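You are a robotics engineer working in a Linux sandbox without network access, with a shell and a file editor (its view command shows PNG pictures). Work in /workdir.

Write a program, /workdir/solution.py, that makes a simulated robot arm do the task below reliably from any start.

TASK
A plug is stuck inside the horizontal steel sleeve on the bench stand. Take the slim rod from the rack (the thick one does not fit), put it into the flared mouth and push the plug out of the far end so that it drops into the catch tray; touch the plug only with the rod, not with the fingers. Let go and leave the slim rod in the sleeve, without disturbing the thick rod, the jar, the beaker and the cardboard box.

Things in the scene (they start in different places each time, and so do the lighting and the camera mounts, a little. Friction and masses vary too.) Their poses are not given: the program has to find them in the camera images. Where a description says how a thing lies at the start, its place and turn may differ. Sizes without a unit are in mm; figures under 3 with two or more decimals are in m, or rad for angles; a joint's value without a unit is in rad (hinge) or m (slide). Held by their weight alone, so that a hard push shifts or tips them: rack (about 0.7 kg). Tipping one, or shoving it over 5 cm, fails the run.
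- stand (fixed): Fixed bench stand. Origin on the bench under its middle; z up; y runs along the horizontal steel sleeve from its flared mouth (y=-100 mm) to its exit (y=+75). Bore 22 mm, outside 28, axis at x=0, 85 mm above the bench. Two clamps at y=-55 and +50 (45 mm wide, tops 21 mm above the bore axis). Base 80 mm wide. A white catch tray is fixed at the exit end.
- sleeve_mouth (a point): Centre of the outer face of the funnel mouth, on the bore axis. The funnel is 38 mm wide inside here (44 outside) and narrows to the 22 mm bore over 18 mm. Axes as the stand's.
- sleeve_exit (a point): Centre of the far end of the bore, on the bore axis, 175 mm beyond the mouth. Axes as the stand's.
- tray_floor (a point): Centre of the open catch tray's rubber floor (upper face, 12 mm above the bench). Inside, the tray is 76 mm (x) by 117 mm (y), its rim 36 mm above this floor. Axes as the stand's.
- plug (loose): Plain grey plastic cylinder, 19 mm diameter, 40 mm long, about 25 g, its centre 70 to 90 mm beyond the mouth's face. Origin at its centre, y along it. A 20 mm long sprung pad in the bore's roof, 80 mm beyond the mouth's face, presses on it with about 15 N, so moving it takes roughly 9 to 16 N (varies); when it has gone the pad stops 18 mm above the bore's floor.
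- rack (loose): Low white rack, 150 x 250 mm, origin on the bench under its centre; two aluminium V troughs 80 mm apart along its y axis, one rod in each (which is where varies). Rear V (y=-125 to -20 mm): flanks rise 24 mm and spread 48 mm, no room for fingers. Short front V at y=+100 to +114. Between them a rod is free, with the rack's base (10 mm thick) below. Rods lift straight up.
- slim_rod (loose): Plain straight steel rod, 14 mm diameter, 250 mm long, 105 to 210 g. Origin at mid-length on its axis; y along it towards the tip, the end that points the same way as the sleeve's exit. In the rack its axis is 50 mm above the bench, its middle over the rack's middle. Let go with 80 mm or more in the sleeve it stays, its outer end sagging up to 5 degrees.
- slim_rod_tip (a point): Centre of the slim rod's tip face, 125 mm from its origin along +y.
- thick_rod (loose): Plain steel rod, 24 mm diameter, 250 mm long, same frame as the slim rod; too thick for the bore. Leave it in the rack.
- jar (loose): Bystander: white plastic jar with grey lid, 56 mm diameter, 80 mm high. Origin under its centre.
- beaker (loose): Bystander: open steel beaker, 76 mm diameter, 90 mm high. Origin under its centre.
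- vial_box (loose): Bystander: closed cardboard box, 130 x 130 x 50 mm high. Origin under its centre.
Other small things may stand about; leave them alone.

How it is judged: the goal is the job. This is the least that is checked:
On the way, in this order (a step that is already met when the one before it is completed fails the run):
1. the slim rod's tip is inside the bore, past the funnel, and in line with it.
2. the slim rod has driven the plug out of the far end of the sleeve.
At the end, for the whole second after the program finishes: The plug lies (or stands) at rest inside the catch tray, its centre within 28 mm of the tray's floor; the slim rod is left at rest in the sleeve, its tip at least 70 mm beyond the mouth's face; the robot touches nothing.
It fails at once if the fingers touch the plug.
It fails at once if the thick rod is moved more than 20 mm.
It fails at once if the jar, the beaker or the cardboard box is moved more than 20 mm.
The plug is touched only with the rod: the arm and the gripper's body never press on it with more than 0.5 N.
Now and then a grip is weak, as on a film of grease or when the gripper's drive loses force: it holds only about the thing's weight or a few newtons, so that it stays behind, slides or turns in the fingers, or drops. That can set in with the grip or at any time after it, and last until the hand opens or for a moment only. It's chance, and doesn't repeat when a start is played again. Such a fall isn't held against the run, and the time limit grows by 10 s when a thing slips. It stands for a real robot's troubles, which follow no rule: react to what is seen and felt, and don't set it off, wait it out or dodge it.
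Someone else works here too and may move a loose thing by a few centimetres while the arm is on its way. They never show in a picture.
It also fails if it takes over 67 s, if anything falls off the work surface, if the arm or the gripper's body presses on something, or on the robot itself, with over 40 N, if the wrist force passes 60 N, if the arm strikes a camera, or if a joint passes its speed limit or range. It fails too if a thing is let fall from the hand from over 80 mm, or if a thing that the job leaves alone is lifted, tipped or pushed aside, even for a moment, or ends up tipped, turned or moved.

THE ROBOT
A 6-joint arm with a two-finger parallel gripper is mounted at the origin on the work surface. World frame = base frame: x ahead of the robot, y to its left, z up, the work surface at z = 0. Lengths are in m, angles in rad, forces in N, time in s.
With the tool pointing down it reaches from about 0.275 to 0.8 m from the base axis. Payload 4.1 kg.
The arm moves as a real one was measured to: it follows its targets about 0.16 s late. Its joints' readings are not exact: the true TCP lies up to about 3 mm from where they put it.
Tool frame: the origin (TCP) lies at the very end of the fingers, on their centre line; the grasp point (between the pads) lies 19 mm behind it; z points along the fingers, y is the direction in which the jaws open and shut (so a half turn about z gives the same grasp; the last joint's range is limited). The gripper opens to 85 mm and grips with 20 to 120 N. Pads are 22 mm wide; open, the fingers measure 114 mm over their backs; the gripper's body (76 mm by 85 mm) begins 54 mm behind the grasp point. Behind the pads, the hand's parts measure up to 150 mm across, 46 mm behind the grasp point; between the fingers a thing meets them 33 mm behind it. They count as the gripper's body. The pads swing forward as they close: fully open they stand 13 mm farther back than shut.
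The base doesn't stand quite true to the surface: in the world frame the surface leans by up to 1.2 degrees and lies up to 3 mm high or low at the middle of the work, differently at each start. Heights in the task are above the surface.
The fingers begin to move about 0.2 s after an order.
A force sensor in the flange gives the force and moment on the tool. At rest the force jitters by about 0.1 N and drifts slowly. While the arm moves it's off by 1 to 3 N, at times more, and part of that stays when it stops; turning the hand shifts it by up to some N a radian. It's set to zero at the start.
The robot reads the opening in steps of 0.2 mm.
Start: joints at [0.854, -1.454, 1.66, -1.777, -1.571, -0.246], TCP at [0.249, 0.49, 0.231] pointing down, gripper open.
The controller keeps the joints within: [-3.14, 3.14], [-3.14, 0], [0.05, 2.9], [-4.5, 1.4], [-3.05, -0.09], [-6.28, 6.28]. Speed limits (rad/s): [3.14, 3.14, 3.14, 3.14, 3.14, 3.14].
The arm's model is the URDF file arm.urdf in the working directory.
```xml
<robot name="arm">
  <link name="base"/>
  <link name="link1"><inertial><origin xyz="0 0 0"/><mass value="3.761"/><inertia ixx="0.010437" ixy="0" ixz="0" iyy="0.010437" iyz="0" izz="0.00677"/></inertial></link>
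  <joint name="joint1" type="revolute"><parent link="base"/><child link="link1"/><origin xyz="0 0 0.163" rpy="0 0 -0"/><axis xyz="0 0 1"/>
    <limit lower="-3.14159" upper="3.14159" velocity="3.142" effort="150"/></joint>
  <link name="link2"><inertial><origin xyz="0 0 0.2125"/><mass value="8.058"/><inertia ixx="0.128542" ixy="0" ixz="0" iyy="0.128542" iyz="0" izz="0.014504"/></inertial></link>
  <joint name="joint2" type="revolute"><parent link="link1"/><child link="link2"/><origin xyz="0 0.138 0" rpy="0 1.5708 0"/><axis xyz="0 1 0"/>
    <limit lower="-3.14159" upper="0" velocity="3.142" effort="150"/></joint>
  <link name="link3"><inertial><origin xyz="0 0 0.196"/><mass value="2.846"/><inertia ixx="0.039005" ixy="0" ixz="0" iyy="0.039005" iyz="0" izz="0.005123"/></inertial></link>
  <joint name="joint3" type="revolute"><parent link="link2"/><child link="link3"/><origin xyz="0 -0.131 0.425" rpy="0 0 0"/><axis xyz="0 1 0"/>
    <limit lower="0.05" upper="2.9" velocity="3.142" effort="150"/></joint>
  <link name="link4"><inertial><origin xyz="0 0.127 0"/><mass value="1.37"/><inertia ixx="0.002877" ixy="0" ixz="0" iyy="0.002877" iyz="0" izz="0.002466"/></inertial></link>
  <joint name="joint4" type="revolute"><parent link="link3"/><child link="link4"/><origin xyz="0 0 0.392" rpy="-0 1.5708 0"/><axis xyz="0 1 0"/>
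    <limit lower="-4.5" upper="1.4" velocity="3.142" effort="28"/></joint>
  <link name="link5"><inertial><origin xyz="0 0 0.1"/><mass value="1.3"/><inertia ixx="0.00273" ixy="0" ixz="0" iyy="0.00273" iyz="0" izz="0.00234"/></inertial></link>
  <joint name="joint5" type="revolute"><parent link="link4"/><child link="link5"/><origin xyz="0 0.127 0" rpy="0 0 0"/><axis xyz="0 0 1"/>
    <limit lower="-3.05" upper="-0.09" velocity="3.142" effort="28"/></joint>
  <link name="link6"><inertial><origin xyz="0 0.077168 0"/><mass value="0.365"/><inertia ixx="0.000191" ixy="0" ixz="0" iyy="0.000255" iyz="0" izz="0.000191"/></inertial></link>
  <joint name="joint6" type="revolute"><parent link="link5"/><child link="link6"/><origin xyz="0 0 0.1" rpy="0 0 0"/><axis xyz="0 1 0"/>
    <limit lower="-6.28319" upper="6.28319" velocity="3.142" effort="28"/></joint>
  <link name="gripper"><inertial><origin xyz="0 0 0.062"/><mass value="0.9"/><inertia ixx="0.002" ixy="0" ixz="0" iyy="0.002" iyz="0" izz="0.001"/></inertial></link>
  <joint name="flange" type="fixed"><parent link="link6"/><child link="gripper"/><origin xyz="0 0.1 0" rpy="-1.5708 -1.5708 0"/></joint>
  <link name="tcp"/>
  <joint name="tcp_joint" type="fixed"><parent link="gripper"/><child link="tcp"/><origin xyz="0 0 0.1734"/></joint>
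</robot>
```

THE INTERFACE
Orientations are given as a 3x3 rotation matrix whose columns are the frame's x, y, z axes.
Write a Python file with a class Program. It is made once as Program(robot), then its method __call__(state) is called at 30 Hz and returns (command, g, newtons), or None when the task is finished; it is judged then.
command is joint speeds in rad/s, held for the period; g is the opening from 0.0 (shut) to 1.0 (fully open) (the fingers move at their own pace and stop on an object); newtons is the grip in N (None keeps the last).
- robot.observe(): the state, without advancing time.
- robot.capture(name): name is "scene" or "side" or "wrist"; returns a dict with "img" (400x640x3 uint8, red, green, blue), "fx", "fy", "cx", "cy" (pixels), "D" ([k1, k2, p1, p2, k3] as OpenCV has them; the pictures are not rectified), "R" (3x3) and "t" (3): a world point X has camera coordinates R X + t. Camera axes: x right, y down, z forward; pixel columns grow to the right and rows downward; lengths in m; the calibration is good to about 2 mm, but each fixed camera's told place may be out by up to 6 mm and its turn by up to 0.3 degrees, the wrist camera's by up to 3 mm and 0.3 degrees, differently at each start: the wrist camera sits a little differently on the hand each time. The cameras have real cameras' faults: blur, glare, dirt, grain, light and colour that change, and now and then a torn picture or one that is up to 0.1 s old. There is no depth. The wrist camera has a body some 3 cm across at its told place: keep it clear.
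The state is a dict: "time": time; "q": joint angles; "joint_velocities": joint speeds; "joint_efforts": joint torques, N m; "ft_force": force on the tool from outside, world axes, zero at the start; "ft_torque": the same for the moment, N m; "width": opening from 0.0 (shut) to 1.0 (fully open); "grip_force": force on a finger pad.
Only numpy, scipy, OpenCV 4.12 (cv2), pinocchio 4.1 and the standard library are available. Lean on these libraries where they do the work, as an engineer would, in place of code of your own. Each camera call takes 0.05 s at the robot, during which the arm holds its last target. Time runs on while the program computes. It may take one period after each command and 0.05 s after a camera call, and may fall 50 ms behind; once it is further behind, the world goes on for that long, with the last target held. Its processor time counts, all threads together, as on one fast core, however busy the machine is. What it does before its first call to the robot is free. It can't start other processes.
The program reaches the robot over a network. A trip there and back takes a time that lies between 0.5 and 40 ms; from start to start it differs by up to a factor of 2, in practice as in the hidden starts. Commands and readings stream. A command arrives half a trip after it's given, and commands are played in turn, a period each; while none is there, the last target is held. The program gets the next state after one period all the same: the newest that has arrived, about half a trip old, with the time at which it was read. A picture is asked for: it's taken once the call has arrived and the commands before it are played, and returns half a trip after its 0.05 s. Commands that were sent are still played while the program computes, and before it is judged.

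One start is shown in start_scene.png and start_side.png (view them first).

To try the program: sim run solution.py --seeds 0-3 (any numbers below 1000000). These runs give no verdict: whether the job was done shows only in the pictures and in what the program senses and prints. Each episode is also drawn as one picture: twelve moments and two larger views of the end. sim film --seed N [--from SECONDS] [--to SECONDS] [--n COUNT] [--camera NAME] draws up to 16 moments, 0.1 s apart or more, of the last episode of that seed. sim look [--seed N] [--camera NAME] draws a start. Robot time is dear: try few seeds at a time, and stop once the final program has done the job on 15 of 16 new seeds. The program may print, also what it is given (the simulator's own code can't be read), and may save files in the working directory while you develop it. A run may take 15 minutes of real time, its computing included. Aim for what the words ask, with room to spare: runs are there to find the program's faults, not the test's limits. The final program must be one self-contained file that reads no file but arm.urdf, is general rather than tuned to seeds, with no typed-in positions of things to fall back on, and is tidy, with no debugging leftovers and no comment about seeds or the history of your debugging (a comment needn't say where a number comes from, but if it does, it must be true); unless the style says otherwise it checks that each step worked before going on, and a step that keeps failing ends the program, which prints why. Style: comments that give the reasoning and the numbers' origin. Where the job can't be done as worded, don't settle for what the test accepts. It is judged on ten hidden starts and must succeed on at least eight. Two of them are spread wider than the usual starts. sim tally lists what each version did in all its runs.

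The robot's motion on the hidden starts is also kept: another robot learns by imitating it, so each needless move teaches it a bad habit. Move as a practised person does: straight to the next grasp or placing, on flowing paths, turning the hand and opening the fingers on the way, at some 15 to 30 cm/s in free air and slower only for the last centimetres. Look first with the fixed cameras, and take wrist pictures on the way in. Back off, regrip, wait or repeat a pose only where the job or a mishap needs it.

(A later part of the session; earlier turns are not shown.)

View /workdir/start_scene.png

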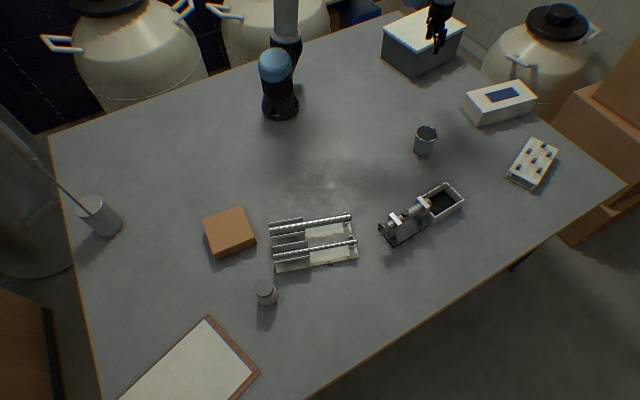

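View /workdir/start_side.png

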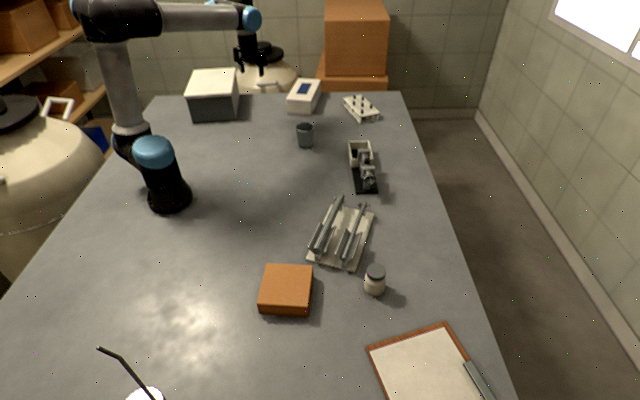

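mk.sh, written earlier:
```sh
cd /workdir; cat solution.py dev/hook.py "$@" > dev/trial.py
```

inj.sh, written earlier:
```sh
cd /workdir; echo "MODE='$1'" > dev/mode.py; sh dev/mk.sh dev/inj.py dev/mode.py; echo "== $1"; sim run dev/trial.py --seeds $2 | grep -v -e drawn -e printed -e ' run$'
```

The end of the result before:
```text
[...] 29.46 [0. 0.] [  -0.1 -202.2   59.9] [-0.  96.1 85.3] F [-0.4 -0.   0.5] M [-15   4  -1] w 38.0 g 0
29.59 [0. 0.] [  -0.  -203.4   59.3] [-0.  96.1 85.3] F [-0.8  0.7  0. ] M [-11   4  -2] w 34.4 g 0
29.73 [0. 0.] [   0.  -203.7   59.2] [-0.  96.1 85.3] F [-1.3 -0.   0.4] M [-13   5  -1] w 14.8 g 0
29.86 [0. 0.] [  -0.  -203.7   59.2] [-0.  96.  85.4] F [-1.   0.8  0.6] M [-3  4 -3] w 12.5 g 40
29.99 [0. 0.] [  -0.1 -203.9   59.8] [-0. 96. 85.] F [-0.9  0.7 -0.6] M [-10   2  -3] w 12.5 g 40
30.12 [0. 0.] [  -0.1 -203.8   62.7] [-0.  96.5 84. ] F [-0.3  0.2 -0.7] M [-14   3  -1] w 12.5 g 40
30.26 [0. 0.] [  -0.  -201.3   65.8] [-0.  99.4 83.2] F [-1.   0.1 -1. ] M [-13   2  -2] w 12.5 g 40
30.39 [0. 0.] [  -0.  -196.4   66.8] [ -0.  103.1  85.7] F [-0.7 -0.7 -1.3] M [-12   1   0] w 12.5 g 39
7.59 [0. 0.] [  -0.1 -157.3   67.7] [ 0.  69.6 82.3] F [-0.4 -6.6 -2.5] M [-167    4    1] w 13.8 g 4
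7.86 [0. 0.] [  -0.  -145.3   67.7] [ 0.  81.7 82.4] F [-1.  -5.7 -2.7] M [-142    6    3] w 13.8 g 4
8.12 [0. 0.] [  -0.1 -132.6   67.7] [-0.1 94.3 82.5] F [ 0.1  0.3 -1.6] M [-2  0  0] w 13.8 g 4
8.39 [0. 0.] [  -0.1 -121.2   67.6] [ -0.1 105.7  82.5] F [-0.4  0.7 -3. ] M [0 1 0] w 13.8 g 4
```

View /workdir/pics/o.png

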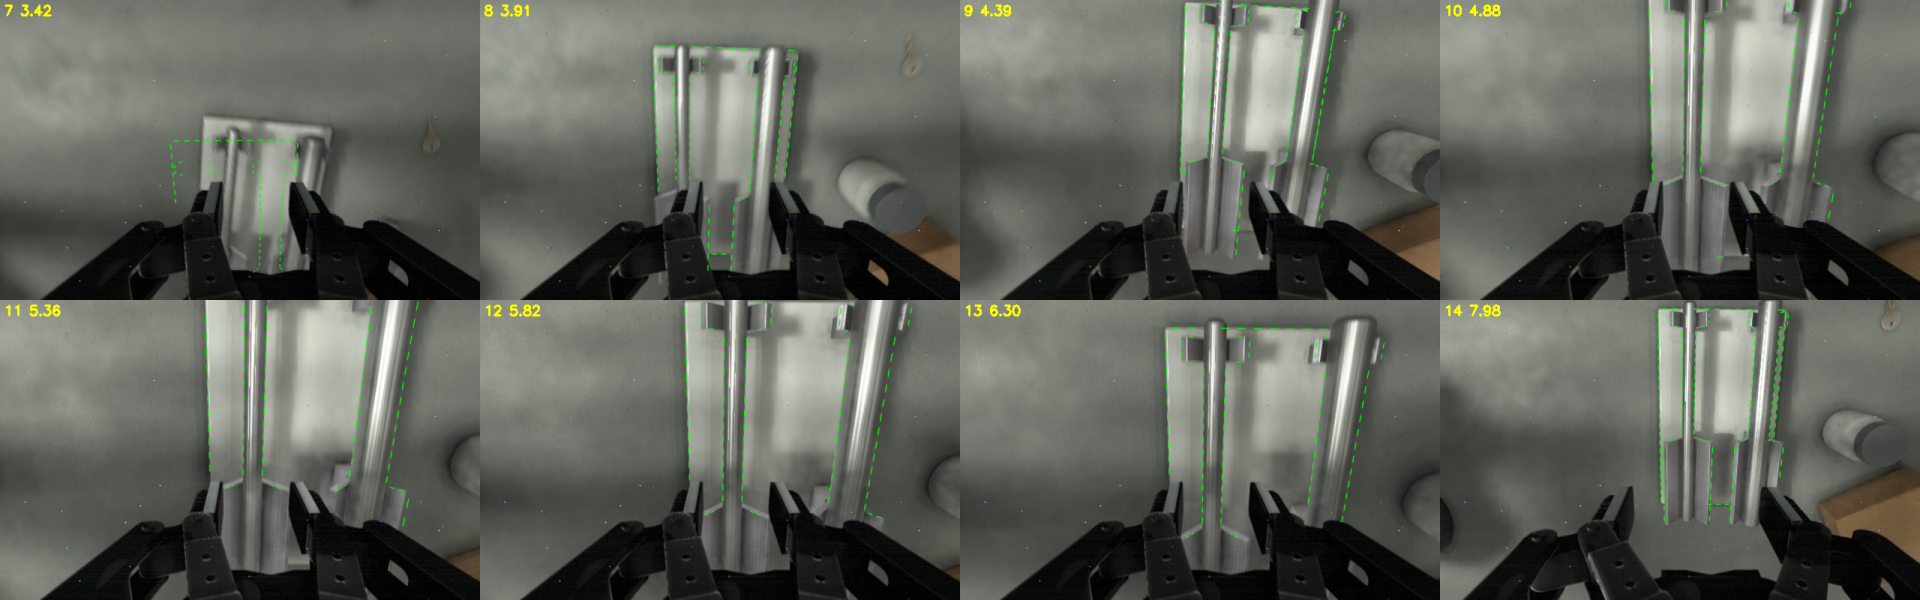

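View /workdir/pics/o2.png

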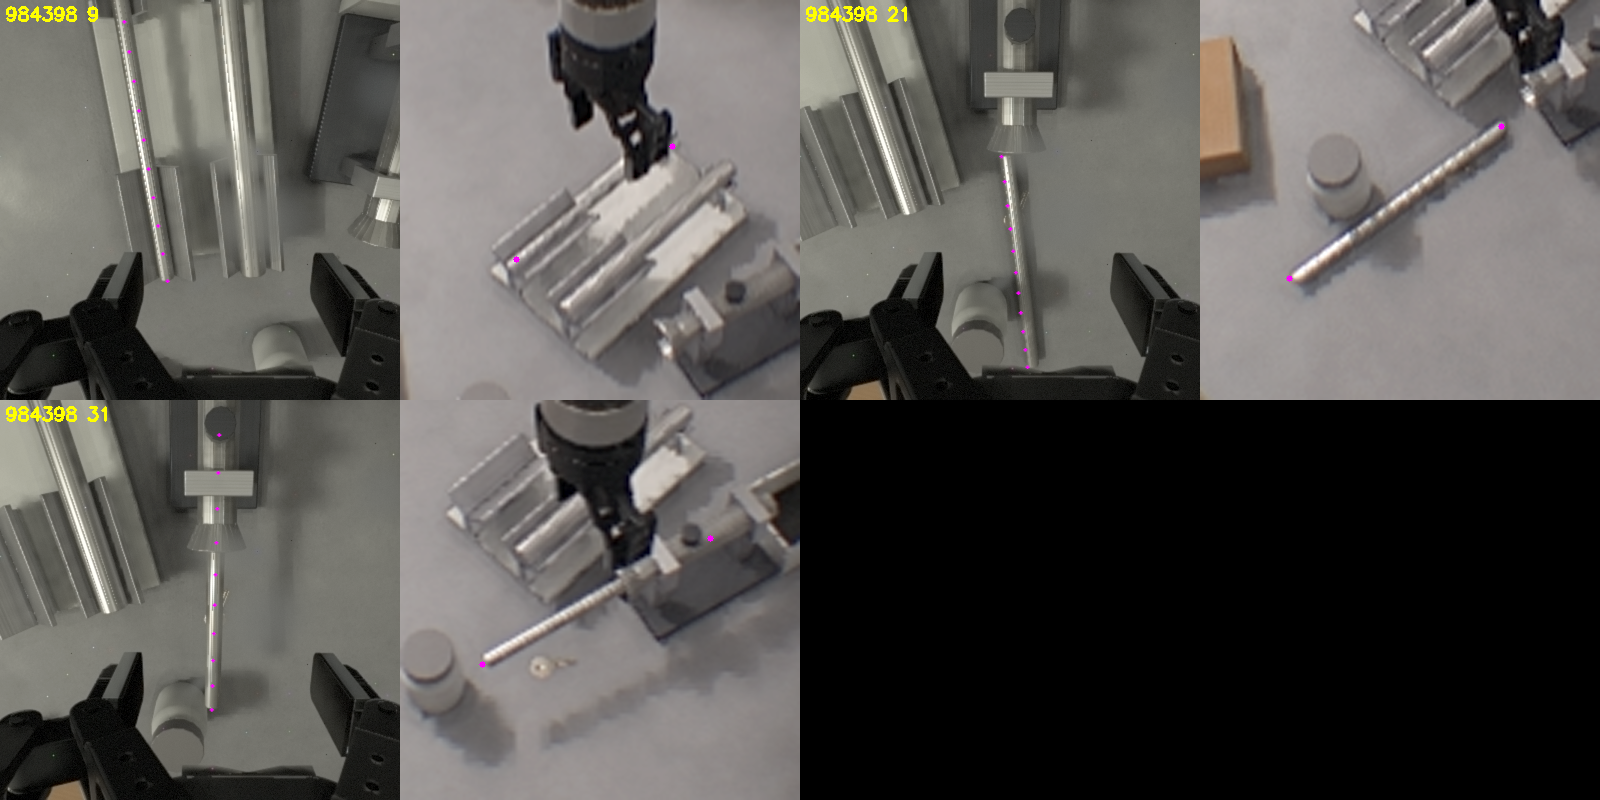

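```bash
cd /workdir; wc solution.py; sed -n 1,420p solution.py
```

```bash
cd /workdir; sed -n 420,800p solution.py
```

```bash
cd /workdir; sed -n 800,1300p solution.py
```

```bash
cd /workdir; cat dev/hook.py dev/rep.py dev/inj.py dev/inj.sh dev/drop.py dev/mk.sh dev/ed.py; ls dev data | head -120; sim tally | tail -30
```

```text
 1422  9803 73453 solution.py
"""Push the plug out of the sleeve with the slim rod.

The fixed cameras find the stand and the rack; wrist pictures on the way in refine both and tell
the slim rod from the thick one. The rack leaves room for fingers only near the rod's middle, and
a grip there gets the tip about 110 mm into the 175 mm sleeve. So the push takes two strokes with
a regrip between them, made when the rod is deep enough to stay by itself.

Each step is checked by the jaws' opening, the wrist force or a picture. After any mishap the hand
lets go where that is safe, looks where the rod really is, and carries on from there.

Every frame has y along the rods or the sleeve, z up and x to the right. That includes the "hand"
frame: origin at the TCP, y towards the wrist camera, jaws along x. Units are m, rad, N and s,
except where mm or degrees are named.
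"""
import copy
import itertools

import cv2
import numpy as np
import pinocchio as pin
from numpy.linalg import inv, norm
from scipy.optimize import differential_evolution
from scipy.spatial.transform import Rotation

cv2.setNumThreads(1)                 # all threads' time counts, so more of them gain nothing

MM, DEG, DT = 1e-3, np.pi / 180, 1 / 30
EX, EY, EZ = np.eye(3)
HAND_TO_TOOL = np.array([[0., 1, 0, 0], [1, 0, 0, 0], [0, 0, -1, 0], [0, 0, 0, 1]])

# From the task sheet. Depths are those of the rod's tip beyond the mouth's face.
ROD_HALF, ROD_R, THICK_R = 125 * MM, 7 * MM, 12 * MM
TROUGH_X, ROD_Z = 40 * MM, 50 * MM
THICK_Z = ROD_Z + (THICK_R - ROD_R) * np.sqrt(2)     # both rods lie in a 90 degree V
MOUTH_Y, BORE_Z, BORE_R = -100 * MM, 85 * MM, 11 * MM
THROAT, PAD_END, EXIT = 18 * MM, 90 * MM, 175 * MM   # depths; the plug's drag ends at PAD_END
JAW_SPAN, REACH = 85 * MM, (.275, .8)

# Measured.
EXPOSURE = .019                      # length of the wrist pictures' smear over the speed
WRIST_LEVER = .273                   # moment over force for a push at the TCP
OUTLINE = .98                        # the rods look this much slimmer than their diameters

# Chosen.
GRIP = 40                            # holds the plug's 16 N at any friction above 0.2
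AIM_Z = BORE_Z - 2.3 * MM            # the floor is 4 mm below a centred rod, the pad 0 to 1 above
GOAL = EXIT + 9 * MM                 # the plug is out for certain, with a margin for the grip
OPEN, NARROW = 38 * MM, 26 * MM      # openings: 12 mm each side of the rod, or 6 where it is tight
KEEP_OFF = 17 * MM                   # pads' middle to the mouth: half a pad and 6 mm
WEDGED = 45 * MM                     # from this depth a rod let go wedges itself in the bore
CARRY_Z = 108 * MM                   # rod's axis: it and the fingertips clear the 90 mm beaker
LEAD_IN = -4 * DEG                   # tip down at the mouth, which keeps the tail above the jar
FAST, BRISK, SLOW, PUSH = .28, .16, .09, .045        # speeds
TRIES = 6                            # mishaps before giving up


# ------------------------------------------------------------------------------- geometry

def matrix(pose):
    """4x4 matrix of a pose (x, y, z, yaw about z, pitch about x, roll about y)."""
    T = np.eye(4)
    T[:3, :3] = pin.exp3(pose[3] * EZ) @ pin.exp3(pose[4] * EX) @ pin.exp3(pose[5] * EY)
    T[:3, 3] = pose[:3]
    return T


def vector(T):
    """The inverse of matrix()."""
    return np.r_[T[:3, 3], Rotation.from_matrix(T[:3, :3]).as_euler("ZXY")]


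def frame(x=0., y=0., z=0., yaw=0., pitch=0., roll=0.):
    return matrix(np.array([x, y, z, yaw, pitch, roll]))


def rod_frame(centre, axis):
    return frame(*centre, np.arctan2(-axis[0], axis[1]), np.arcsin(np.clip(axis[2], -1, 1)))


def apply(T, points):
    return points @ T[:3, :3].T + T[:3, 3]


def distance(A, B):
    return norm(A[:3, 3] - B[:3, 3])


class Shape:
    """A thing's edges, as short pieces to look for in a picture, and boxes that hide them.

    Lengths are given in mm. Each piece has a centre, a half-length vector, the direction of
    its brighter side (zero where that depends on the light), a radius (for the outline of a
    cylinder, signed by side; the centre is then on the axis) and the normal of the face that
    must be turned to the camera (zero: always).
    """

    def __init__(self):
        self.rows, self.boxes = np.zeros((0, 13)), np.zeros((0, 2, 3))

    def line(self, a, b, bright=(0, 0, 0), radius=0, facing=(0, 0, 0), piece=14):
        a, b = np.array(a) * MM, np.array(b) * MM
        n = max(1, round(norm(b - a) / (piece * MM)))
        rows = [np.r_[a + (b - a) * (i + .5) / n, (b - a) / (2 * n), bright, radius * MM, facing]
                for i in range(n)]
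        self.rows = np.vstack([self.rows, rows])

    def rectangle(self, half_x, y0, y1, z, inside, piece=14):
        """inside: +1 if the inside is brighter, -1 if darker, 0 if it can be either."""
        for side, y in ((-1, y0), (1, y1)):
            x = side * half_x
            self.line((x, y0 + 1, z), (x, y1 - 1, z), -side * inside * EX, piece=piece)
            self.line((1 - half_x, y, z), (half_x - 1, y, z), -side * inside * EY, piece=piece)

    def cylinder(self, x, y0, y1, z, radius, piece=14):
        for side in (-1, 1):
            self.line((x, y0, z), (x, y1, z), radius=side * radius, piece=piece)

    def curve(self, points, facing=(0, 0, 0)):
        for a, b in zip(points, points[1:]):
            self.line(a, b, facing=facing)

    def box(self, low, high):
        self.boxes = np.concatenate([self.boxes, np.array([[low, high]]) * MM])

    def seen_from(self, eye):
        """Centres, half-lengths and bright sides of the pieces, and which are in plain view."""
        centre, half, bright, radius, facing = np.split(self.rows, [3, 6, 9, 10], axis=1)
        across = np.cross(half, eye - centre)
        centre = centre + radius * across / norm(across, axis=1, keepdims=True)
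        ray = eye - centre
        ends = (self.boxes - centre[:, None, None]) / (ray[:, None, None] + 1e-12)
        enter, leave = ends.min(2).max(2), ends.max(2).min(2)
        hidden = ((enter < leave) & (enter > 0)).any(1)
        return centre, half, bright, ~hidden & ((facing * ray).sum(1) >= 0)


def stand_shape():
    """Sizes from the task sheet; those it leaves out (tray's place and 4 mm wall, base's end,
    clamps' length, the pad's knob) were triangulated from wrist pictures."""
    s = Shape()
    s.rectangle(42, 76, 201, 48, +1)                 # tray: rim outside, rim inside, floor
    s.rectangle(38, 80, 197, 48, -1)
    s.rectangle(38, 80, 197, 12, -1)
    for z, shown in ((10.5, -1), (.5, 1)):           # the dark base: where a side face shows,
        s.line((-39, -75, z), (39, -75, z), -EY, facing=-shown * EY)     # the outline is its foot
        for side in (-1, 1):
            s.line((40 * side, -74, z), (40 * side, 74, z), side * EX, facing=shown * side * EX)
    for side in (-1, 1):
        s.box((40 * side - 1.8, 76.2, 0), (40 * side + 1.8, 200.8, 47.7))
        s.box((-41.8, 136.7 + 60.5 * side, 0), (41.8, 140.3 + 60.5 * side, 47.7))
    for y in (-55, 50):                              # clamps and their posts
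        s.rectangle(22, y - 7.5, y + 7.5, 106, +1, piece=7)
        s.box((-21.5, y - 7, 63), (21.5, y + 7, 105.5))
        s.box((-12, y - 7, 10), (12, y + 7, 63))
    turn = np.linspace(0, 2 * np.pi, 13)
    s.curve([(9.5 * np.cos(a), -20 + 9.5 * np.sin(a), 112) for a in turn])
    s.curve([(22 * np.cos(a / 2), -100, 85 + 22 * np.sin(a / 2)) for a in turn])
    s.cylinder(0, -80, -64, 85, 14, piece=8)
    s.box((-13, -82, 72), (13, 75, 98))
    s.box((-18, -99.5, 67), (18, -88, 100))
    return s


def rack_shape(side):
    """The rack with both rods, the slim one at x = side * 40 mm. The flanks' corners were
    triangulated from wrist pictures."""
    s = Shape()
    s.rectangle(75, -125, 125, 10, +1, piece=12)
    for x in (-40, 40):
        for flank in (-1, 1):
            s.line((x + 27.5 * flank, -123, 63.5), (x + 27.5 * flank, -22, 63.5))
            s.line((x + 20 * flank, 101, 57), (x + 20 * flank, 113, 57), piece=6)
            for y in (-20, 100, 114):                # the flanks' ends, along their upper faces
                reach = 24 if y < 0 else 17
                s.line((x + 12 * flank, y, 52), (x + reach * flank, y, 40 + reach), piece=6)
        s.box((x - 26, -125, 46), (x + 26, -21, 51))
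        s.box((x - 19, 101, 46), (x + 19, 113, 51))
    for x, z, r in ((40 * side, ROD_Z / MM, ROD_R / MM), (-40 * side, THICK_Z / MM, THICK_R / MM)):
        s.cylinder(x, -16, 98, z, r * OUTLINE, piece=9)
        s.box((x - .7 * r, -125, z - .7 * r), (x + .7 * r, 125, z + .7 * r))
    return s


def stand_top(x, y):
    """Height of the stand above the bench at points (x, y) of its frame, all in mm."""
    top = np.zeros_like(x)
    for half_x, y0, y1, z in ((40, -75, 76, 10), (42, 76, 201, 48), (14, -82, 75, 99),
                              (23, -100, -82, 107), (23, -63, -47, 106), (23, 42, 58, 106),
                              (10, -30, -10, 112)):
        top = np.where((abs(x) < half_x) & (y > y0) & (y < y1), np.maximum(top, z), top)
    return top


def rack_top(x, y, side):
    """The same for the rack with the thick rod in it. The Vs' vertices are 40 mm high."""
    off_trough, off_thick, along = abs(abs(x) - 40), x + 40 * side, abs(y) < 125
    in_v = along & (y < -20) & (off_trough < 28) | (abs(y - 107) < 7) & (off_trough < 20)
    top = np.where(in_v, np.minimum(40 + off_trough, 66), 10. * (along & (abs(x) < 75)))
    thick = THICK_Z / MM + np.sqrt(np.maximum(12 ** 2 - off_thick ** 2, 0))
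    return np.where(along & (abs(off_thick) < 12), np.maximum(top, thick), top)


def hand_points(opening):
    """Points on the hand's underside, for jaws anywhere between this opening and the rod. The
    sizes are the task sheet's with 2 mm or so to spare; the fingers taper to 9 mm at the tips."""
    gap = opening / MM / 2
    flank = [(x, 0, 13) for x in np.linspace(7, gap + 9, 6)]
    flank += [(gap + 16, 18, 13), (gap + 18, 38, 16), (gap + 36, 52, 16), (73, 65, 16), (44, 73, 40)]
    return np.array([(side * x, y * half_y, z) for x, z, half_y in flank
                     for side in (-1, 1) for y in (-1, 0, 1)]) * MM


def pads_shape():
    """The outline of the fully open pads, whose tips then stand 13 mm behind the TCP. The gap and
    the rounded front corner are means over wrist pictures of twenty starts."""
    s = Shape()
    for side in (-1, 1):
        x = 42.8 * side
        s.line((x, -7, 13), (x, 7, 13), -side * EX, piece=2)
        s.line((x, -11, 17), (x, -11, 32), -side * EX, piece=2)
        s.line((x + side, 8.8, 13), (x + 5 * side, 8.8, 13), piece=1.3)
    return s


# --------------------------------------------------------------------------------- seeing

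class Shot:
    """One picture with its told calibration. A wrist picture also knows the hand's pose and
    twist (velocity at the world's origin, spin), and which pixels the hand fills."""

    def __init__(self, name, raw):
        self.name = name
        self.K = np.array([[raw["fx"], 0, raw["cx"]], [0, raw["fy"], raw["cy"]], [0, 0, 1]])
        self.D = np.array(raw["D"], float)
        self.pose = inv(np.vstack([np.c_[raw["R"], raw["t"]], [0, 0, 0, 1]]))
        grey = cv2.cvtColor(np.ascontiguousarray(raw["img"]), cv2.COLOR_RGB2GRAY)
        self.grey = cv2.GaussianBlur(grey.astype(np.float32), (0, 0), .7)
        self.hand, self.twist, self.mount = None, np.zeros(6), None
        self.free = np.ones(grey.shape, np.uint8)

    def ride_on_hand(self, mount, twist, opening):
        # A late picture comes with the camera's pose of its own moment, so the hand's pose is
        # taken from that and not from the newest joint readings.
        self.hand, self.twist, self.mount = self.pose @ inv(mount), twist, mount
        gap = opening / MM / 2
        for side in (-1, 1):             # fingers, then the links from them to the body
            self.blank(side * (gap - 2), side * (gap + 20), -45, 14, 0, 55)
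            self.blank(side * gap, side * 80, -45, 17, 55, 75)
        self.blank(-45, 45, -45, -2, 56, 60)

    def blank(self, *box):
        """Hide what is behind a box (x0, x1, y0, y1, z0, z1, in mm) of the hand frame."""
        corners = np.array(list(itertools.product(box[:2], box[2:4], box[4:]))) * MM
        pixels = apply(inv(self.mount), corners) @ self.K.T
        pixels = (pixels[:, :2] / pixels[:, 2:]).astype(np.int32)
        cv2.fillConvexPoly(self.free, cv2.convexHull(pixels), 0)

    def project(self, camera, points, mask=None):
        """Pixels of world points, their derivatives by the points, and which are in view."""
        local = apply(inv(camera), points)
        uv, jac = cv2.projectPoints(local, np.zeros(3), np.zeros(3), self.K, self.D)
        uv = uv[:, 0]
        # The cone test is there because the lens polynomial folds back far off the axis.
        inside = ((np.hypot(local[:, 0], local[:, 1]) < 1.15 * local[:, 2])
                  & (uv > 4).all(1) & (uv < np.array(self.grey.shape[::-1]) - 5).all(1))
        if mask is not None:
            inside[inside] = mask[tuple(uv[inside, ::-1].T.astype(int))] > 0
        return uv, jac[:, 3:6].reshape(-1, 2, 3) @ camera[:3, :3].T, inside

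    def plan_view(self, camera, plane, cell, size):
        """The picture resampled on a plane, where pixel (column, row) is (x, y) / cell, and a
        mask of the pixels that the picture shows."""
        H = (inv(camera) @ plane)[:3, [0, 1, 3]] * [cell, cell, 1]
        maps = cv2.initUndistortRectifyMap(self.K, self.D, inv(H), np.eye(3), size, cv2.CV_32FC1)
        shrink = cell * self.K[0, 0] / (camera[2, 3] - plane[2, 3])
        grey = cv2.GaussianBlur(self.grey, (0, 0), shrink / 2) if shrink > 2 else self.grey
        return (cv2.remap(grey, *maps, cv2.INTER_LINEAR, borderMode=cv2.BORDER_REPLICATE),
                cv2.remap(self.free, *maps, cv2.INTER_NEAREST))


def edge_score(slope, level):
    """Squash a brightness slope (per sample) to -1..1, relative to the brightness around it, so
    that glints don't outvote plain edges and the light's strength doesn't matter."""
    return slope / (np.abs(slope) + .04 * level + 1)


class World:
    """Iterated Kalman filter over the poses of the things and the cameras' mounting errors,
    fed by the offsets between the shapes' projected edges and the edges in the pictures.

    The estimate is a tree of frames with six numbers each; a number that can't vary has no
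    variance. Heights come from the task sheet, so they are shared through the "bench" frame.
    """

    # Pixels, for one sharp piece. Far above the grain, as glare shifts whole edges alike; in the
    # fixed pictures a tray's wall is one pixel thick.
    EDGE_NOISE = {"wrist": 1.2, "scene": 3., "side": 4.}
    FRAMES = ("bench", "stand", "rack", "pads", "scene", "side", "wrist", "shot")

    def __init__(self):
        self.slot = {n: slice(6 * i, 6 * i + 6) for i, n in enumerate(self.FRAMES)}
        self.x = np.zeros(6 * len(self.FRAMES))
        self.P = np.zeros((len(self.x),) * 2)
        self.parent = {}
        self.rng = np.random.default_rng(0)
        # The spreads are a little over half of the task sheet's bounds.
        self.place("bench", "world", [.55, 0, 0, 0, 0, 0], [0, 0, 2.5], [0, .7, .7])
        self.place("pads", "hand", np.zeros(6), [.1, .5, .5], [0, 0, 0])
        for camera, spread in (("scene", 3.5), ("side", 3.5), ("wrist", 1.8)):
            self.place(camera, "told", np.zeros(6), [spread] * 3, [.2] * 3)

    def place(self, name, parent, pose, spread_mm, spread_deg):
        """Forget a frame and start it afresh at a pose in its parent."""
        k = self.slot[name]
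        self.parent[name] = parent
        self.x[k] = pose
        self.P[k], self.P[:, k] = 0, 0
        self.P[k, k] = np.diag(np.r_[np.array(spread_mm) * MM, np.array(spread_deg) * DEG] ** 2)

    def loosened(self, name, mm, degrees):
        """A copy in which a thing's place is less sure by so much. It stays on the bench."""
        new, k = copy.deepcopy(self), self.slot[name]
        new.P[k, k] += np.diag([mm * MM, mm * MM, .15 * MM, degrees * DEG, 0, 0]) ** 2
        return new

    def local(self, name):
        return self.x[self.slot[name]].copy()

    def pose(self, name):
        return self._chain(name, self.x, {"world": np.eye(4)})[0]

    def camera(self, shot):
        return shot.pose @ matrix(self.local(shot.name))

    def _chain(self, name, x, roots):
        """A frame's world pose, and its twist (velocity at the origin, spin) per number of x."""
        if name in roots:
            return roots[name], np.zeros((6, len(x)))
        parent, twist = self._chain(self.parent[name], x, roots)
        pose = x[self.slot[name]]
        T = parent @ matrix(pose)
        R = parent[:3, :3]
        axes = np.array([R[:, 2], R @ pin.exp3(pose[3] * EZ)[:, 0], T[:3, 1]]).T
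        twist[:, self.slot[name]] = np.block([[R, pin.skew(T[:3, 3]) @ axes],
                                              [np.zeros((3, 3)), axes]])
        return T, twist

    def _edges(self, shot, name, shape, x):
        """The pieces in view: pixel, half-length and unit normal in the picture, polarity along
        the normal, length of the motion blur, and derivative of the offset by x."""
        roots = {"world": np.eye(4), "hand": shot.hand, "told": shot.pose}
        # What the hand carries along neither blurs nor shifts with the picture's timing.
        carried = self.parent[name] == "hand"
        camera, camera_twist = self._chain(shot.name if carried else "shot", x, roots)
        T, twist = self._chain(name, x, roots)
        centre, half, bright, seen = shape.seen_from(apply(inv(T), camera[:3, 3]))
        centre = apply(T, centre)
        uv, slope, inside = shot.project(camera, centre, None if carried else shot.free)
        along = np.einsum("nij,nj->ni", slope, half @ T[:3, :3].T)
        normal = along[:, ::-1] * [1, -1] / norm(along, axis=1, keepdims=True)
        g = np.einsum("ni,nij->nj", normal, slope)
        polarity = np.sign((g * (bright @ T[:3, :3].T)).sum(1))
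        by_twist = np.c_[g, np.cross(centre, g)]
        blur = np.abs(by_twist @ shot.twist) * (0 if carried else EXPOSURE)
        J = by_twist @ (twist - camera_twist)
        return [a[seen & inside] for a in (uv, along, normal, polarity, blur, J)]

    @staticmethod
    def _profiles(shot, uv, along, normal, polarity, blur, reach):
        """Edge strength across each piece, in half-pixel steps, averaged along the piece. The
        difference is taken over the blur's length, which makes it peak in the blur's middle."""
        lag = np.clip(np.round(blur), 1, 10).astype(int)[:, None]
        steps = np.arange(-2 * reach - 10, 2 * reach + 11) / 2
        taps = np.linspace(-.8, .8, 5)
        at = (uv[:, None, None] + taps[:, None, None] * along[:, None, None]
              + steps[:, None] * normal[:, None, None]).astype(np.float32)
        grey = cv2.remap(shot.grey, at.reshape(-1, len(steps), 2), None, cv2.INTER_LINEAR,
                         borderMode=cv2.BORDER_REPLICATE).reshape(len(uv), len(taps), -1).mean(1)
        i = np.arange(4 * reach + 1) + 10
        slope = np.take_along_axis(grey, i + lag, 1) - np.take_along_axis(grey, i - lag, 1)
        slope = np.where(polarity[:, None] == 0, abs(slope), slope * polarity[:, None]) / lag ** .6
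        return slope, edge_score(slope, grey.mean(1, keepdims=True))

    def _search(self, score, A, reach):
        """Best of many poses drawn from the prior, in shrinking rounds. Steel shows many
        parallel edges, so only the whole pattern tells which one belongs to which piece."""
        U, S, Vt = np.linalg.svd(A, full_matrices=False)
        keep = S > .3 * np.sqrt(len(A))              # modes that move the edges by over 0.3 px
        modes, best = U[:, keep] * S[keep], np.zeros((1, keep.sum()))
        if not keep.any():
            return np.zeros(A.shape[1])
        size = S[keep] / np.sqrt(len(A))
        rows = np.arange(len(A)) * score.shape[1]
        for stride, blur in ((np.inf, 2.5), (2., 1.5), (.7, .7)):
            smooth = cv2.GaussianBlur(score, (0, 1), blur).ravel()
            draws = (best[self.rng.integers(len(best), size=500)]
                     + self.rng.normal(size=(500, len(size))) * np.minimum(1.2, stride / size))
            draws[:len(best)] = best
            index = np.clip(2 * (draws @ modes.T + reach) + .5, 0, 4 * reach).astype(int)
            merit = smooth[index + rows].sum(1) - .3 * (draws ** 2).sum(1)
            best = draws[np.argsort(-merit)[:12]]
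        return Vt[keep].T @ best[0]

    def fit(self, shot, name, shape):
        """A copy of this estimate with one shape fitted to one picture, the number of the shape's
        pieces that then lie on an edge, and the number in view."""
        new = copy.deepcopy(self)
        # Each picture gets a small error of its own: the joints' readings, and its timing.
        new.place("shot", shot.name, np.zeros(6), [.4] * 3, [.05] * 3)
        k = new.slot["shot"].start
        velocity = shot.twist[:3] + np.cross(shot.twist[3:], shot.pose[:3, 3])
        drift = shot.pose[:3, :3].T @ velocity * EXPOSURE / 4
        new.P[k:k + 3, k:k + 3] += np.outer(drift, drift)
        values, vectors = np.linalg.eigh(new.P)
        root = vectors * np.sqrt(np.maximum(values, 0))      # x = prior + root @ z, z ~ N(0, 1)
        root = np.c_[root, np.zeros((len(root), 2))]         # two more numbers for glare, below
        z = np.zeros(root.shape[1])
        for first in (True, False):
            start = np.r_[z[:-2], 0, 0]
            uv, along, normal, polarity, blur, J = new._edges(shot, name, shape, new.x + root @ z)
```

```text
            uv, along, normal, polarity, blur, J = new._edges(shot, name, shape, new.x + root @ z)
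            if len(uv) < 10:
                return new, 0, 0
            A = J @ root
            # Glare makes bright parts look bigger, and so nearer, the more so when smeared.
            A[:, -2:] = -polarity[:, None] * np.c_[np.full(len(blur), .5), .15 * blur]
            reach = int(np.clip(3 * norm(A, axis=1).max() + 3, 4, 45)) if first else 4
            slope, score = self._profiles(shot, uv, along, normal, polarity, blur, reach)
            if first:
                z = self._search(score, A, reach)
            offsets, rows = np.arange(4 * reach + 1) / 2 - reach, np.arange(len(uv))
            peak = np.zeros(slope.shape, bool)
            peak[:, 1:-1] = (slope[:, 1:-1] > slope[:, :-2]) & (slope[:, 1:-1] >= slope[:, 2:])
            vague = np.hypot(1, blur / 5)
            for width in (1.5, 1.2, 1.):
                miss = (offsets - (A @ (z - start))[:, None]) / (width * vague[:, None])
                pull = peak * score * np.exp(-.5 * miss ** 2)
                i = np.clip(pull.argmax(1), 1, 4 * reach - 1)
                left, top, right = slope[rows, i - 1], slope[rows, i], slope[rows, i + 1]
                between = (right - left) / (2 * top - left - right + 1e-6)
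                found = offsets[i] + np.clip(between, -1, 1) / 4
                weight = np.maximum(pull[rows, i], 0) / (self.EDGE_NOISE[shot.name] * vague ** 2) ** 2
                information = np.eye(len(z)) + A.T @ (A * weight[:, None])
                z = np.linalg.solve(information, A.T @ (weight * (found + A @ start)))
        good = (abs(found - A @ (z - start)) < 1.3 * vague) & (pull[rows, i] > .15)
        new.x, new.P = new.x + root @ z, root @ np.linalg.solve(information, root.T)
        return new, int(good.sum()), len(good)

    def track(self, shot, name, shape):
        """Like fit(), for a thing fitted before. The joints' errors change a little from pose to
        pose; and should an earlier fit have settled on wrong edges, a wider search undoes it."""
        near = self.loosened(name, .5, .15).fit(shot, name, shape)
        if near[1] >= .8 * near[2]:
            return near
        wide = self.loosened(name, 4, 1.5).fit(shot, name, shape)
        return wide if wide[1] > 1.1 * near[1] + 2 else near

    def sweep(self, shots, shapes, centre, span, yaws, cell):
        """Exhaustive search for a thing standing on the bench, within centre +- span (x, y in
        the bench frame), for each of several shapes. The pictures are resampled at the heights of the
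        edges, where a shift of the thing is a shift of the picture. Returns, for each shape,
        (score, pose)."""
        bench = self.pose("bench")
        margin = int(max(np.hypot(*s.rows[:, :2].T).max() + THICK_R for s in shapes) / cell) + 2
        nx, ny = (2 * np.array(span) / cell).astype(int) + 1
        corner = np.array(centre) - span
        size = (int(nx + 2 * margin), int(ny + 2 * margin))
        slopes, unsigned, results = {}, {}, []
        for shape in shapes:
            total = np.zeros((len(yaws), ny, nx), np.float32)
            count = 0
            for n, shot in enumerate(shots):
                camera = self.camera(shot)
                middle = bench @ frame(*centre, yaw=np.mean(yaws))
                point, half, bright, seen = shape.seen_from(apply(inv(middle), camera[:3, 3]))
                # Only level edges along x or y: two slope pictures per height serve them all.
                axis = np.abs(half).argmax(1)
                seen &= (np.count_nonzero(half, axis=1) == 1) & (axis < 2)
                point, axis, bright = point[seen], 1 - axis[seen], bright[seen]
                polarity = bright[np.arange(len(axis)), axis]
                heights = np.round(point[:, 2] / (2 * cell)) * 2 * cell
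                count += len(point)
                for h in set(heights):
                    if (n, h) not in slopes:
                        plane = bench @ frame(*(corner - margin * cell), h)
                        view, shown = shot.plan_view(camera, plane, cell, size)
                        gx, gy = (cv2.Sobel(view, -1, d, 1 - d, scale=1 / 8) for d in (1, 0))
                        scale = shown / (cv2.magnitude(gx, gy) + .06 * view + 1)
                        slopes[n, h] = gx * scale, gy * scale
                        unsigned[n, h] = shown * np.float32(.2)
                for layer, yaw in zip(total, yaws):
                    R = frame(yaw=yaw)[:2, :2]
                    cells = np.round(point[:, :2] @ R.T / cell).astype(int) + margin
                    turned = {}
                    for (u, v), h, a, sign in zip(cells, heights, axis, polarity):
                        if (h, a, sign) not in turned:
                            gx, gy = slopes[n, h]
                            across = cv2.addWeighted(gx, R[0, a], gy, R[1, a], 0)
                            turned[h, a, sign] = across * np.float32(sign) if sign else np.abs(across) - unsigned[n, h]
                        layer += turned[h, a, sign][v:v + ny, u:u + nx]
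            i, v, u = np.unravel_index(total.argmax(), total.shape)
            results.append((total[i, v, u] / max(count, 1),
                            np.r_[corner + cell * np.array([u, v]), 0, yaws[i], 0, 0]))
        return results


def squash(strength):
    return strength / (strength + 1)


class RodView:
    """Scores poses of the slim rod against one picture. Unlike the rack and the stand, the rod
    can end up anywhere and shows just two edges, so it is searched for and not tracked."""

    TAPS = (np.arange(100) - 49.5) / 50 * ROD_HALF           # 25 pieces of 10 mm, 4 taps each
    END_TAPS = np.array([-127, -125.5, -124, 124, 125.5, 127]) * MM

    def __init__(self, shot, world):
        camera = world.camera(shot)
        self.eye, self.close = camera[:3, 3], shot.name == "wrist"
        self.projection = (shot.K @ inv(camera)[:3]).astype(np.float32)
        maps = cv2.initUndistortRectifyMap(shot.K, shot.D, None, shot.K, shot.grey.shape[::-1],
                                           cv2.CV_32FC1)
        grey = cv2.remap(shot.grey, *maps, cv2.INTER_LINEAR, borderMode=cv2.BORDER_REPLICATE)
        scale = 1 / (8 * (.03 * cv2.blur(grey, (25, 25)) + 1.5))     # 1: a slope of 3 % a pixel
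        self.slopes = cv2.merge([cv2.Sobel(grey, -1, d, 1 - d) * scale for d in (1, 0)])
        self.shade = np.log(cv2.GaussianBlur(grey, (0, 0), 1) + 15)
        self.free = cv2.remap(shot.free, *maps, cv2.INTER_NEAREST)
        # The sleeve's facets look like a rod, and hide one that is inside: blank the sleeve.
        turn = np.linspace(0, 2 * np.pi, 16)
        rings = [(r * np.cos(a), MOUTH_Y + depth, BORE_Z + r * np.sin(a))
                 for depth, r in ((0, 23 * MM), (EXIT, 16 * MM)) for a in turn]
        outline = self.pixels(apply(world.pose("stand"), np.array(rings)))
        cv2.fillConvexPoly(self.free, cv2.convexHull(outline.clip(-5e3, 5e3).astype(np.int32)), 0)

    def pixels(self, points):
        p = points.astype(np.float32) @ self.projection[:, :3].T + self.projection[:, 3]
        return p[..., :2] / np.maximum(p[..., 2:], .01)

    def _slope(self, at, direction):
        g = cv2.remap(self.slopes, at, None, cv2.INTER_LINEAR)
        return g[..., 0] * direction[:, :1] + g[..., 1] * direction[:, 1:]

    def score(self, centres, axes, radius=ROD_R):
        """For each pose, the sum over its pieces: positive where they look like the rod, negative
        where they don't, and zero where they are out of view."""
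        across = np.cross(axes, self.eye - centres)
        across *= OUTLINE * radius / norm(across, axis=1, keepdims=True)
        spine = centres[:, None] + self.TAPS[:, None] * axes[:, None]
        middle = self.pixels(spine)
        out = self.pixels(spine + across[:, None]) - middle
        along = middle[:, 52] - middle[:, 47]
        along /= norm(along, axis=1, keepdims=True) + 1e-6
        normal = along[:, ::-1] * np.float32([1, -1])
        normal *= np.sign((normal * out[:, 50]).sum(1, keepdims=True))

        def edge(side, radii, pixels):
            g = self._slope(middle + side * (radii * out + pixels * normal[:, None]), normal)
            return squash(abs(g.reshape(len(g), -1, 4).mean(2)))

        def sample(picture, radii):
            return cv2.remap(picture, (middle + radii * out)[:, 2::4].copy(), None, cv2.INTER_NEAREST)

        # Both sides must be sharp and have calm beyond them, unlike a shadow's or a highlight's.
        a, b = (edge(side, 1, 0) - .9 * np.maximum(edge(side, 1, 2.5), edge(side, 1.3, 2.5))
                for side in (-1, 1))
        merit = (a + b + np.minimum(a, b)) / 3 - .07
        if self.close:                   # seen from above, the rod is brighter along its middle
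            core = np.max([sample(self.shade, radii) for radii in (-.35, 0, .35)], 0)
            rims = np.maximum(sample(self.shade, -.8), sample(self.shade, .8))
            merit += .15 * (np.clip((core - rims) / .15, -1, 1) - .4)
        total = (merit * sample(self.free, -1) * sample(self.free, 1)).sum(1)
        if self.close:
            # Edges across the rod mark its two ends and occur nowhere between them. That tells
            # where it stops when it lies in line with the rack's long edges.
            ends = self.pixels(centres[:, None] + self.END_TAPS[:, None] * axes[:, None])
            at = np.concatenate([middle[:, 3:-3], ends], 1)
            width = np.concatenate([out[:, 3:-3], out[:, [0, 0, 0, -1, -1, -1]]], 1)
            g = squash(sum(abs(self._slope(at + radii * width, along)) for radii in (-.55, 0, .55)) / 3)
            g *= cv2.remap(self.free, at, None, cv2.INTER_NEAREST)
            total -= 2 * np.maximum(g[:, :-6] - .42, 0).sum(1)
            total += 4 * np.maximum(g[:, -6:].reshape(-1, 2, 3).max(2) - .2, 0).sum(1)
        return total

    def slim_side(self, rack):
        """Evidence, signed like the side, for which trough of the rack holds the slim rod."""
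        def best(side, z, radius):
            centres = apply(rack, np.array([(side * TROUGH_X + dx * MM / 2, 0, z) for dx in range(-4, 5)]))
            return self.score(centres, np.tile(rack[:3, 1], (len(centres), 1)), radius).max()

        return sum(side * (best(side, ROD_Z, ROD_R) - best(side, THICK_Z, THICK_R)) for side in (-1, 1))

    def sightings(self, plane, count):
        """The likeliest rod-like stripes in the picture, as their ends on a plane's z = 0. The
        rod's true height changes its apparent width by a pixel or so, which the blur forgives."""
        x, y = np.meshgrid(np.arange(-280, 281) * MM, np.arange(-280, 281, 5) * MM)
        grid = np.stack([x, y, 0 * x], -1).astype(np.float32)
        found = []
        for yaw in np.arange(-90, 90, 1.25) * DEG:
            T = plane @ frame(yaw=yaw)
            at = self.pixels(apply(T.astype(np.float32), grid))
            along = at[57, 280] - at[55, 280]
            g = cv2.remap(self.slopes, at, None, cv2.INTER_LINEAR)
            g = abs(cv2.blur((g[..., 0] * along[1] - g[..., 1] * along[0]) / norm(along), (1, 3)))
            g = cv2.dilate(squash(g), np.ones((1, 2)))
            a, b = (np.roll(g, 7 * side, 1) - .8 * np.roll(g, 10 * side, 1) for side in (-1, 1))
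            merit = (a + b + np.minimum(a, b)) / 3 - .05
            merit *= cv2.erode(cv2.remap(self.free, at, None, cv2.INTER_NEAREST), np.ones((1, 21)))
            merit = cv2.blur(merit, (1, 50), borderType=cv2.BORDER_CONSTANT)
            for _ in range(3):
                row, column = np.unravel_index(merit.argmax(), merit.shape)
                ends = apply(T, grid[row, column] + np.outer([-1, 1], ROD_HALF * EY))
                found.append((merit[row, column], ends))
                merit[:, max(column - 6, 0):column + 7] = -1
        distinct = []
        for _, ends in sorted(found, key=lambda f: -f[0]):
            if all(norm(np.cross(ends - a, b - a), axis=1).max() / norm(b - a) > 10 * MM
                   for a, b in distinct):
                distinct.append(ends)
            if len(distinct) == count:
                break
        return distinct


def best_of(options):
    return max(options, key=lambda option: option[0])


def rod_score(views, rod):
    return sum(view.score(rod[None, :3, 3], rod[None, :3, 1])[0] for view in views)


def seek_rod(views, rod, reach, pivot=0., effort=18):
    """The score and the pose of the rod's best fit within reach of a pose. views: anything with a
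    score(). reach: x, y, z in mm, yaw and pitch in degrees, about the rod's point at y = pivot."""
    reach = np.array(reach) * [MM, MM, MM, DEG, DEG]
    free = reach > 0

    def poses(values):
        p = np.zeros((5, values.size // free.sum()))
        p[free] = values.reshape(free.sum(), -1)
        x, y, z, yaw, pitch = p
        axes = np.c_[-np.sin(yaw) * np.cos(pitch), np.cos(yaw) * np.cos(pitch), np.sin(pitch)]
        centres = np.c_[x, 0 * y + pivot, z] + (y - pivot)[:, None] * axes
        return apply(rod, centres), axes @ rod[:3, :3].T

    def cost(values):
        centres, axes = poses(values)
        return -sum(view.score(centres, axes) for view in views)

    best = differential_evolution(cost, np.c_[-reach, reach][free], x0=np.zeros(free.sum()), rng=0,
                                  popsize=16, maxiter=effort, tol=0, polish=False,
                                  vectorized=True, updating="deferred")
    (centre,), (axis,) = poses(best.x)
    return -best.fun, rod_frame(centre, axis)


def raise_sighting(views, ends, bench):
    """A stripe in the first view fixes the rod but for its ends' heights. Returns the pose flat on
    the bench, and the one that all views like best."""
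    eye = views[0].eye
    high, low = apply(inv(bench), eye)[2], apply(inv(bench), ends)[:, 2]
    heights = np.array(list(itertools.product(np.arange(7, 120, 5) * MM, repeat=2)))
    points = eye + (ends - eye) * ((high - heights) / (high - low))[..., None]
    centres, axes = points.mean(1), points[:, 1] - points[:, 0]
    axes /= norm(axes, axis=1, keepdims=True)
    best = sum(view.score(centres, axes) for view in views).argmax()
    return rod_frame(centres[0], axes[0]), rod_frame(centres[best], axes[best])


class Ground:
    """What is known to stand on the bench: the stand, and the rack with the thick rod."""

    def __init__(self, world, side):
        self.to_stand, self.to_rack = inv(world.pose("stand")), inv(world.pose("rack"))
        self.side = side

    def clearance(self, points):
        """How far points are above it."""
        xs, ys, z = np.moveaxis(apply(self.to_stand, points), -1, 0) / MM
        xr, yr, _ = np.moveaxis(apply(self.to_rack, points), -1, 0) / MM
        return (z - np.maximum(stand_top(xs, ys), rack_top(xr, yr, self.side))) * MM

    def score(self, centres, axes):
        """Like RodView.score(), from physics: a rod doesn't lie inside things, and each half rests
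        on something. The cost of hovering is capped, for it may rest on a thing not known here."""
        spine = centres[:, None] + np.linspace(-ROD_HALF, ROD_HALF, 50)[:, None] * axes[:, None]
        across = np.cross(axes, EZ)[:, None]
        gap = np.min([self.clearance(spine + ROD_R * (np.sin(a) * across - np.cos(a) * EZ))
                      for a in (-45 * DEG, 0, 45 * DEG)], 0)
        x, y, z = np.moveaxis(apply(self.to_stand, spine), -1, 0)
        play = np.interp(y - MOUTH_Y, [0, THROAT], [14 * MM, 6 * MM])
        gap[(y > MOUTH_Y) & (np.hypot(x, z - BORE_Z) < play)] = 0
        sunk = np.clip(-gap / (8 * MM), 0, 1).sum(1)
        hovering = np.minimum(abs(gap).reshape(len(gap), 2, -1).min(2) / (5 * MM), 1).sum(1)
        return -.4 * sunk - 3 * hovering


# --------------------------------------------------------------------------------- moving

class Arm:
    """Leads a point along straight lines between goals and sends the arm a moving average of its
    pose. That rounds the corners and ramps the speed without overshoot, and lets a goal change
    at any moment."""

    TURN_RATE = 1.2                                          # rad/s
    WINDOW = np.hanning(13)[1:-1] / np.hanning(13).sum()     # 0.37 s: 1.5 m/s^2 up to 28 cm/s

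    def __init__(self):
        self.model = pin.buildModelFromUrdf("arm.urdf")
        self.data = self.model.createData()
        self.tcp = self.model.getFrameId("tcp")
        self.q = self.point = self.trail = None
        self.ahead = 0.                  # seconds by which the commands run ahead of the average

    def start(self, q):
        self.q = np.array(q)
        self.halt(self.hand(q))

    def hand(self, q):
        pin.framesForwardKinematics(self.model, self.data, q)
        return self.data.oMf[self.tcp].homogeneous @ HAND_TO_TOOL

    def jacobian(self, q, axes):
        return pin.computeFrameJacobian(self.model, self.data, q, self.tcp, axes)

    def halt(self, T):
        """Drop whatever motion is still on its way and stay at T."""
        self.point = vector(T)
        self.trail = np.tile(self.point, (len(self.WINDOW), 1))

    def nudge(self, shift):
        """Shift the whole motion at once, past the averaging."""
        self.point[:3] += shift
        self.trail[:, :3] += shift

    def lead(self, goal, speed):
        """Move the leading point for one period. Says whether it has reached the goal."""
        gap = vector(goal) - self.point
        periods = max(norm(gap[:3]) / speed, abs(gap[3:]).max() / self.TURN_RATE) / DT
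        self.point = self.point + gap / max(periods, 1)
        return periods < 1.5

    def command(self):
        before = self.WINDOW @ self.trail
        self.trail = np.vstack([self.trail[1:], self.point])
        pose = self.WINDOW @ self.trail
        goal, q = matrix(pose + (pose - before) * self.ahead / DT), self.q
        self.ahead = max(0., self.ahead - DT / 8)            # paid back as an eighth less speed
        for _ in range(3):
            T, J = self.hand(q), self.jacobian(q, pin.LOCAL_WORLD_ALIGNED)
            error = np.r_[goal[:3, 3] - T[:3, 3], pin.log3(goal[:3, :3] @ T[:3, :3].T)]
            q = q + J.T @ np.linalg.solve(J @ J.T + 1e-5 * np.eye(6), error)
        speeds = (q - self.q) / DT
        speeds /= max(1, abs(speeds).max() / 2)              # the limit is 3.14 rad/s
        self.q = self.q + speeds * DT
        return speeds


# -------------------------------------------------------------------------------- the job

class Failed(Exception):
    """The job can't go on."""


class Mishap(Exception):
    """A step went wrong, but the job can be taken up again from wherever the rod is."""


class Jammed(Mishap):
    """The rod meets more force than the plug accounts for."""


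class Moved(Mishap):
    """The rod is no longer where the fingers were sent."""


class Program:
    """The job is one generator that yields once a period. Goals are functions, so that they follow
    the estimates; checks are generators, advanced once a period, that raise a Mishap."""

    def __init__(self, robot):
        self.arm, self.world = Arm(), World()
        self.stand_shape = stand_shape()
        self.rack_shapes = {side: rack_shape(side) for side in (-1, 1)}
        self.robot = robot
        self.mount = None                # the wrist camera's told pose in the hand frame
        self.side = 1                    # the slim rod's trough
        self.side_votes = 0.             # evidence for it, signed like it
        self.rack_seen = False           # the last wrist picture of the rack agreed with the estimate
        self.rod = None                  # the rod's pose on the rack's frame, while not held
        self.seated = True               # the rod lies, or was gripped, in its trough
        self.held = None                 # the rod's pose in the hand frame, while held
        self.plug_free = False           # the plug has left the sprung pad
        self.give = np.zeros(3)          # how far the hand has yielded to the bore, stand's axes
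        self.opening = JAW_SPAN
        self.force, self.moment = np.zeros(3), np.zeros(3)
        self.shot_time = 0.
        self.script = self.job()

    def __call__(self, state):
```

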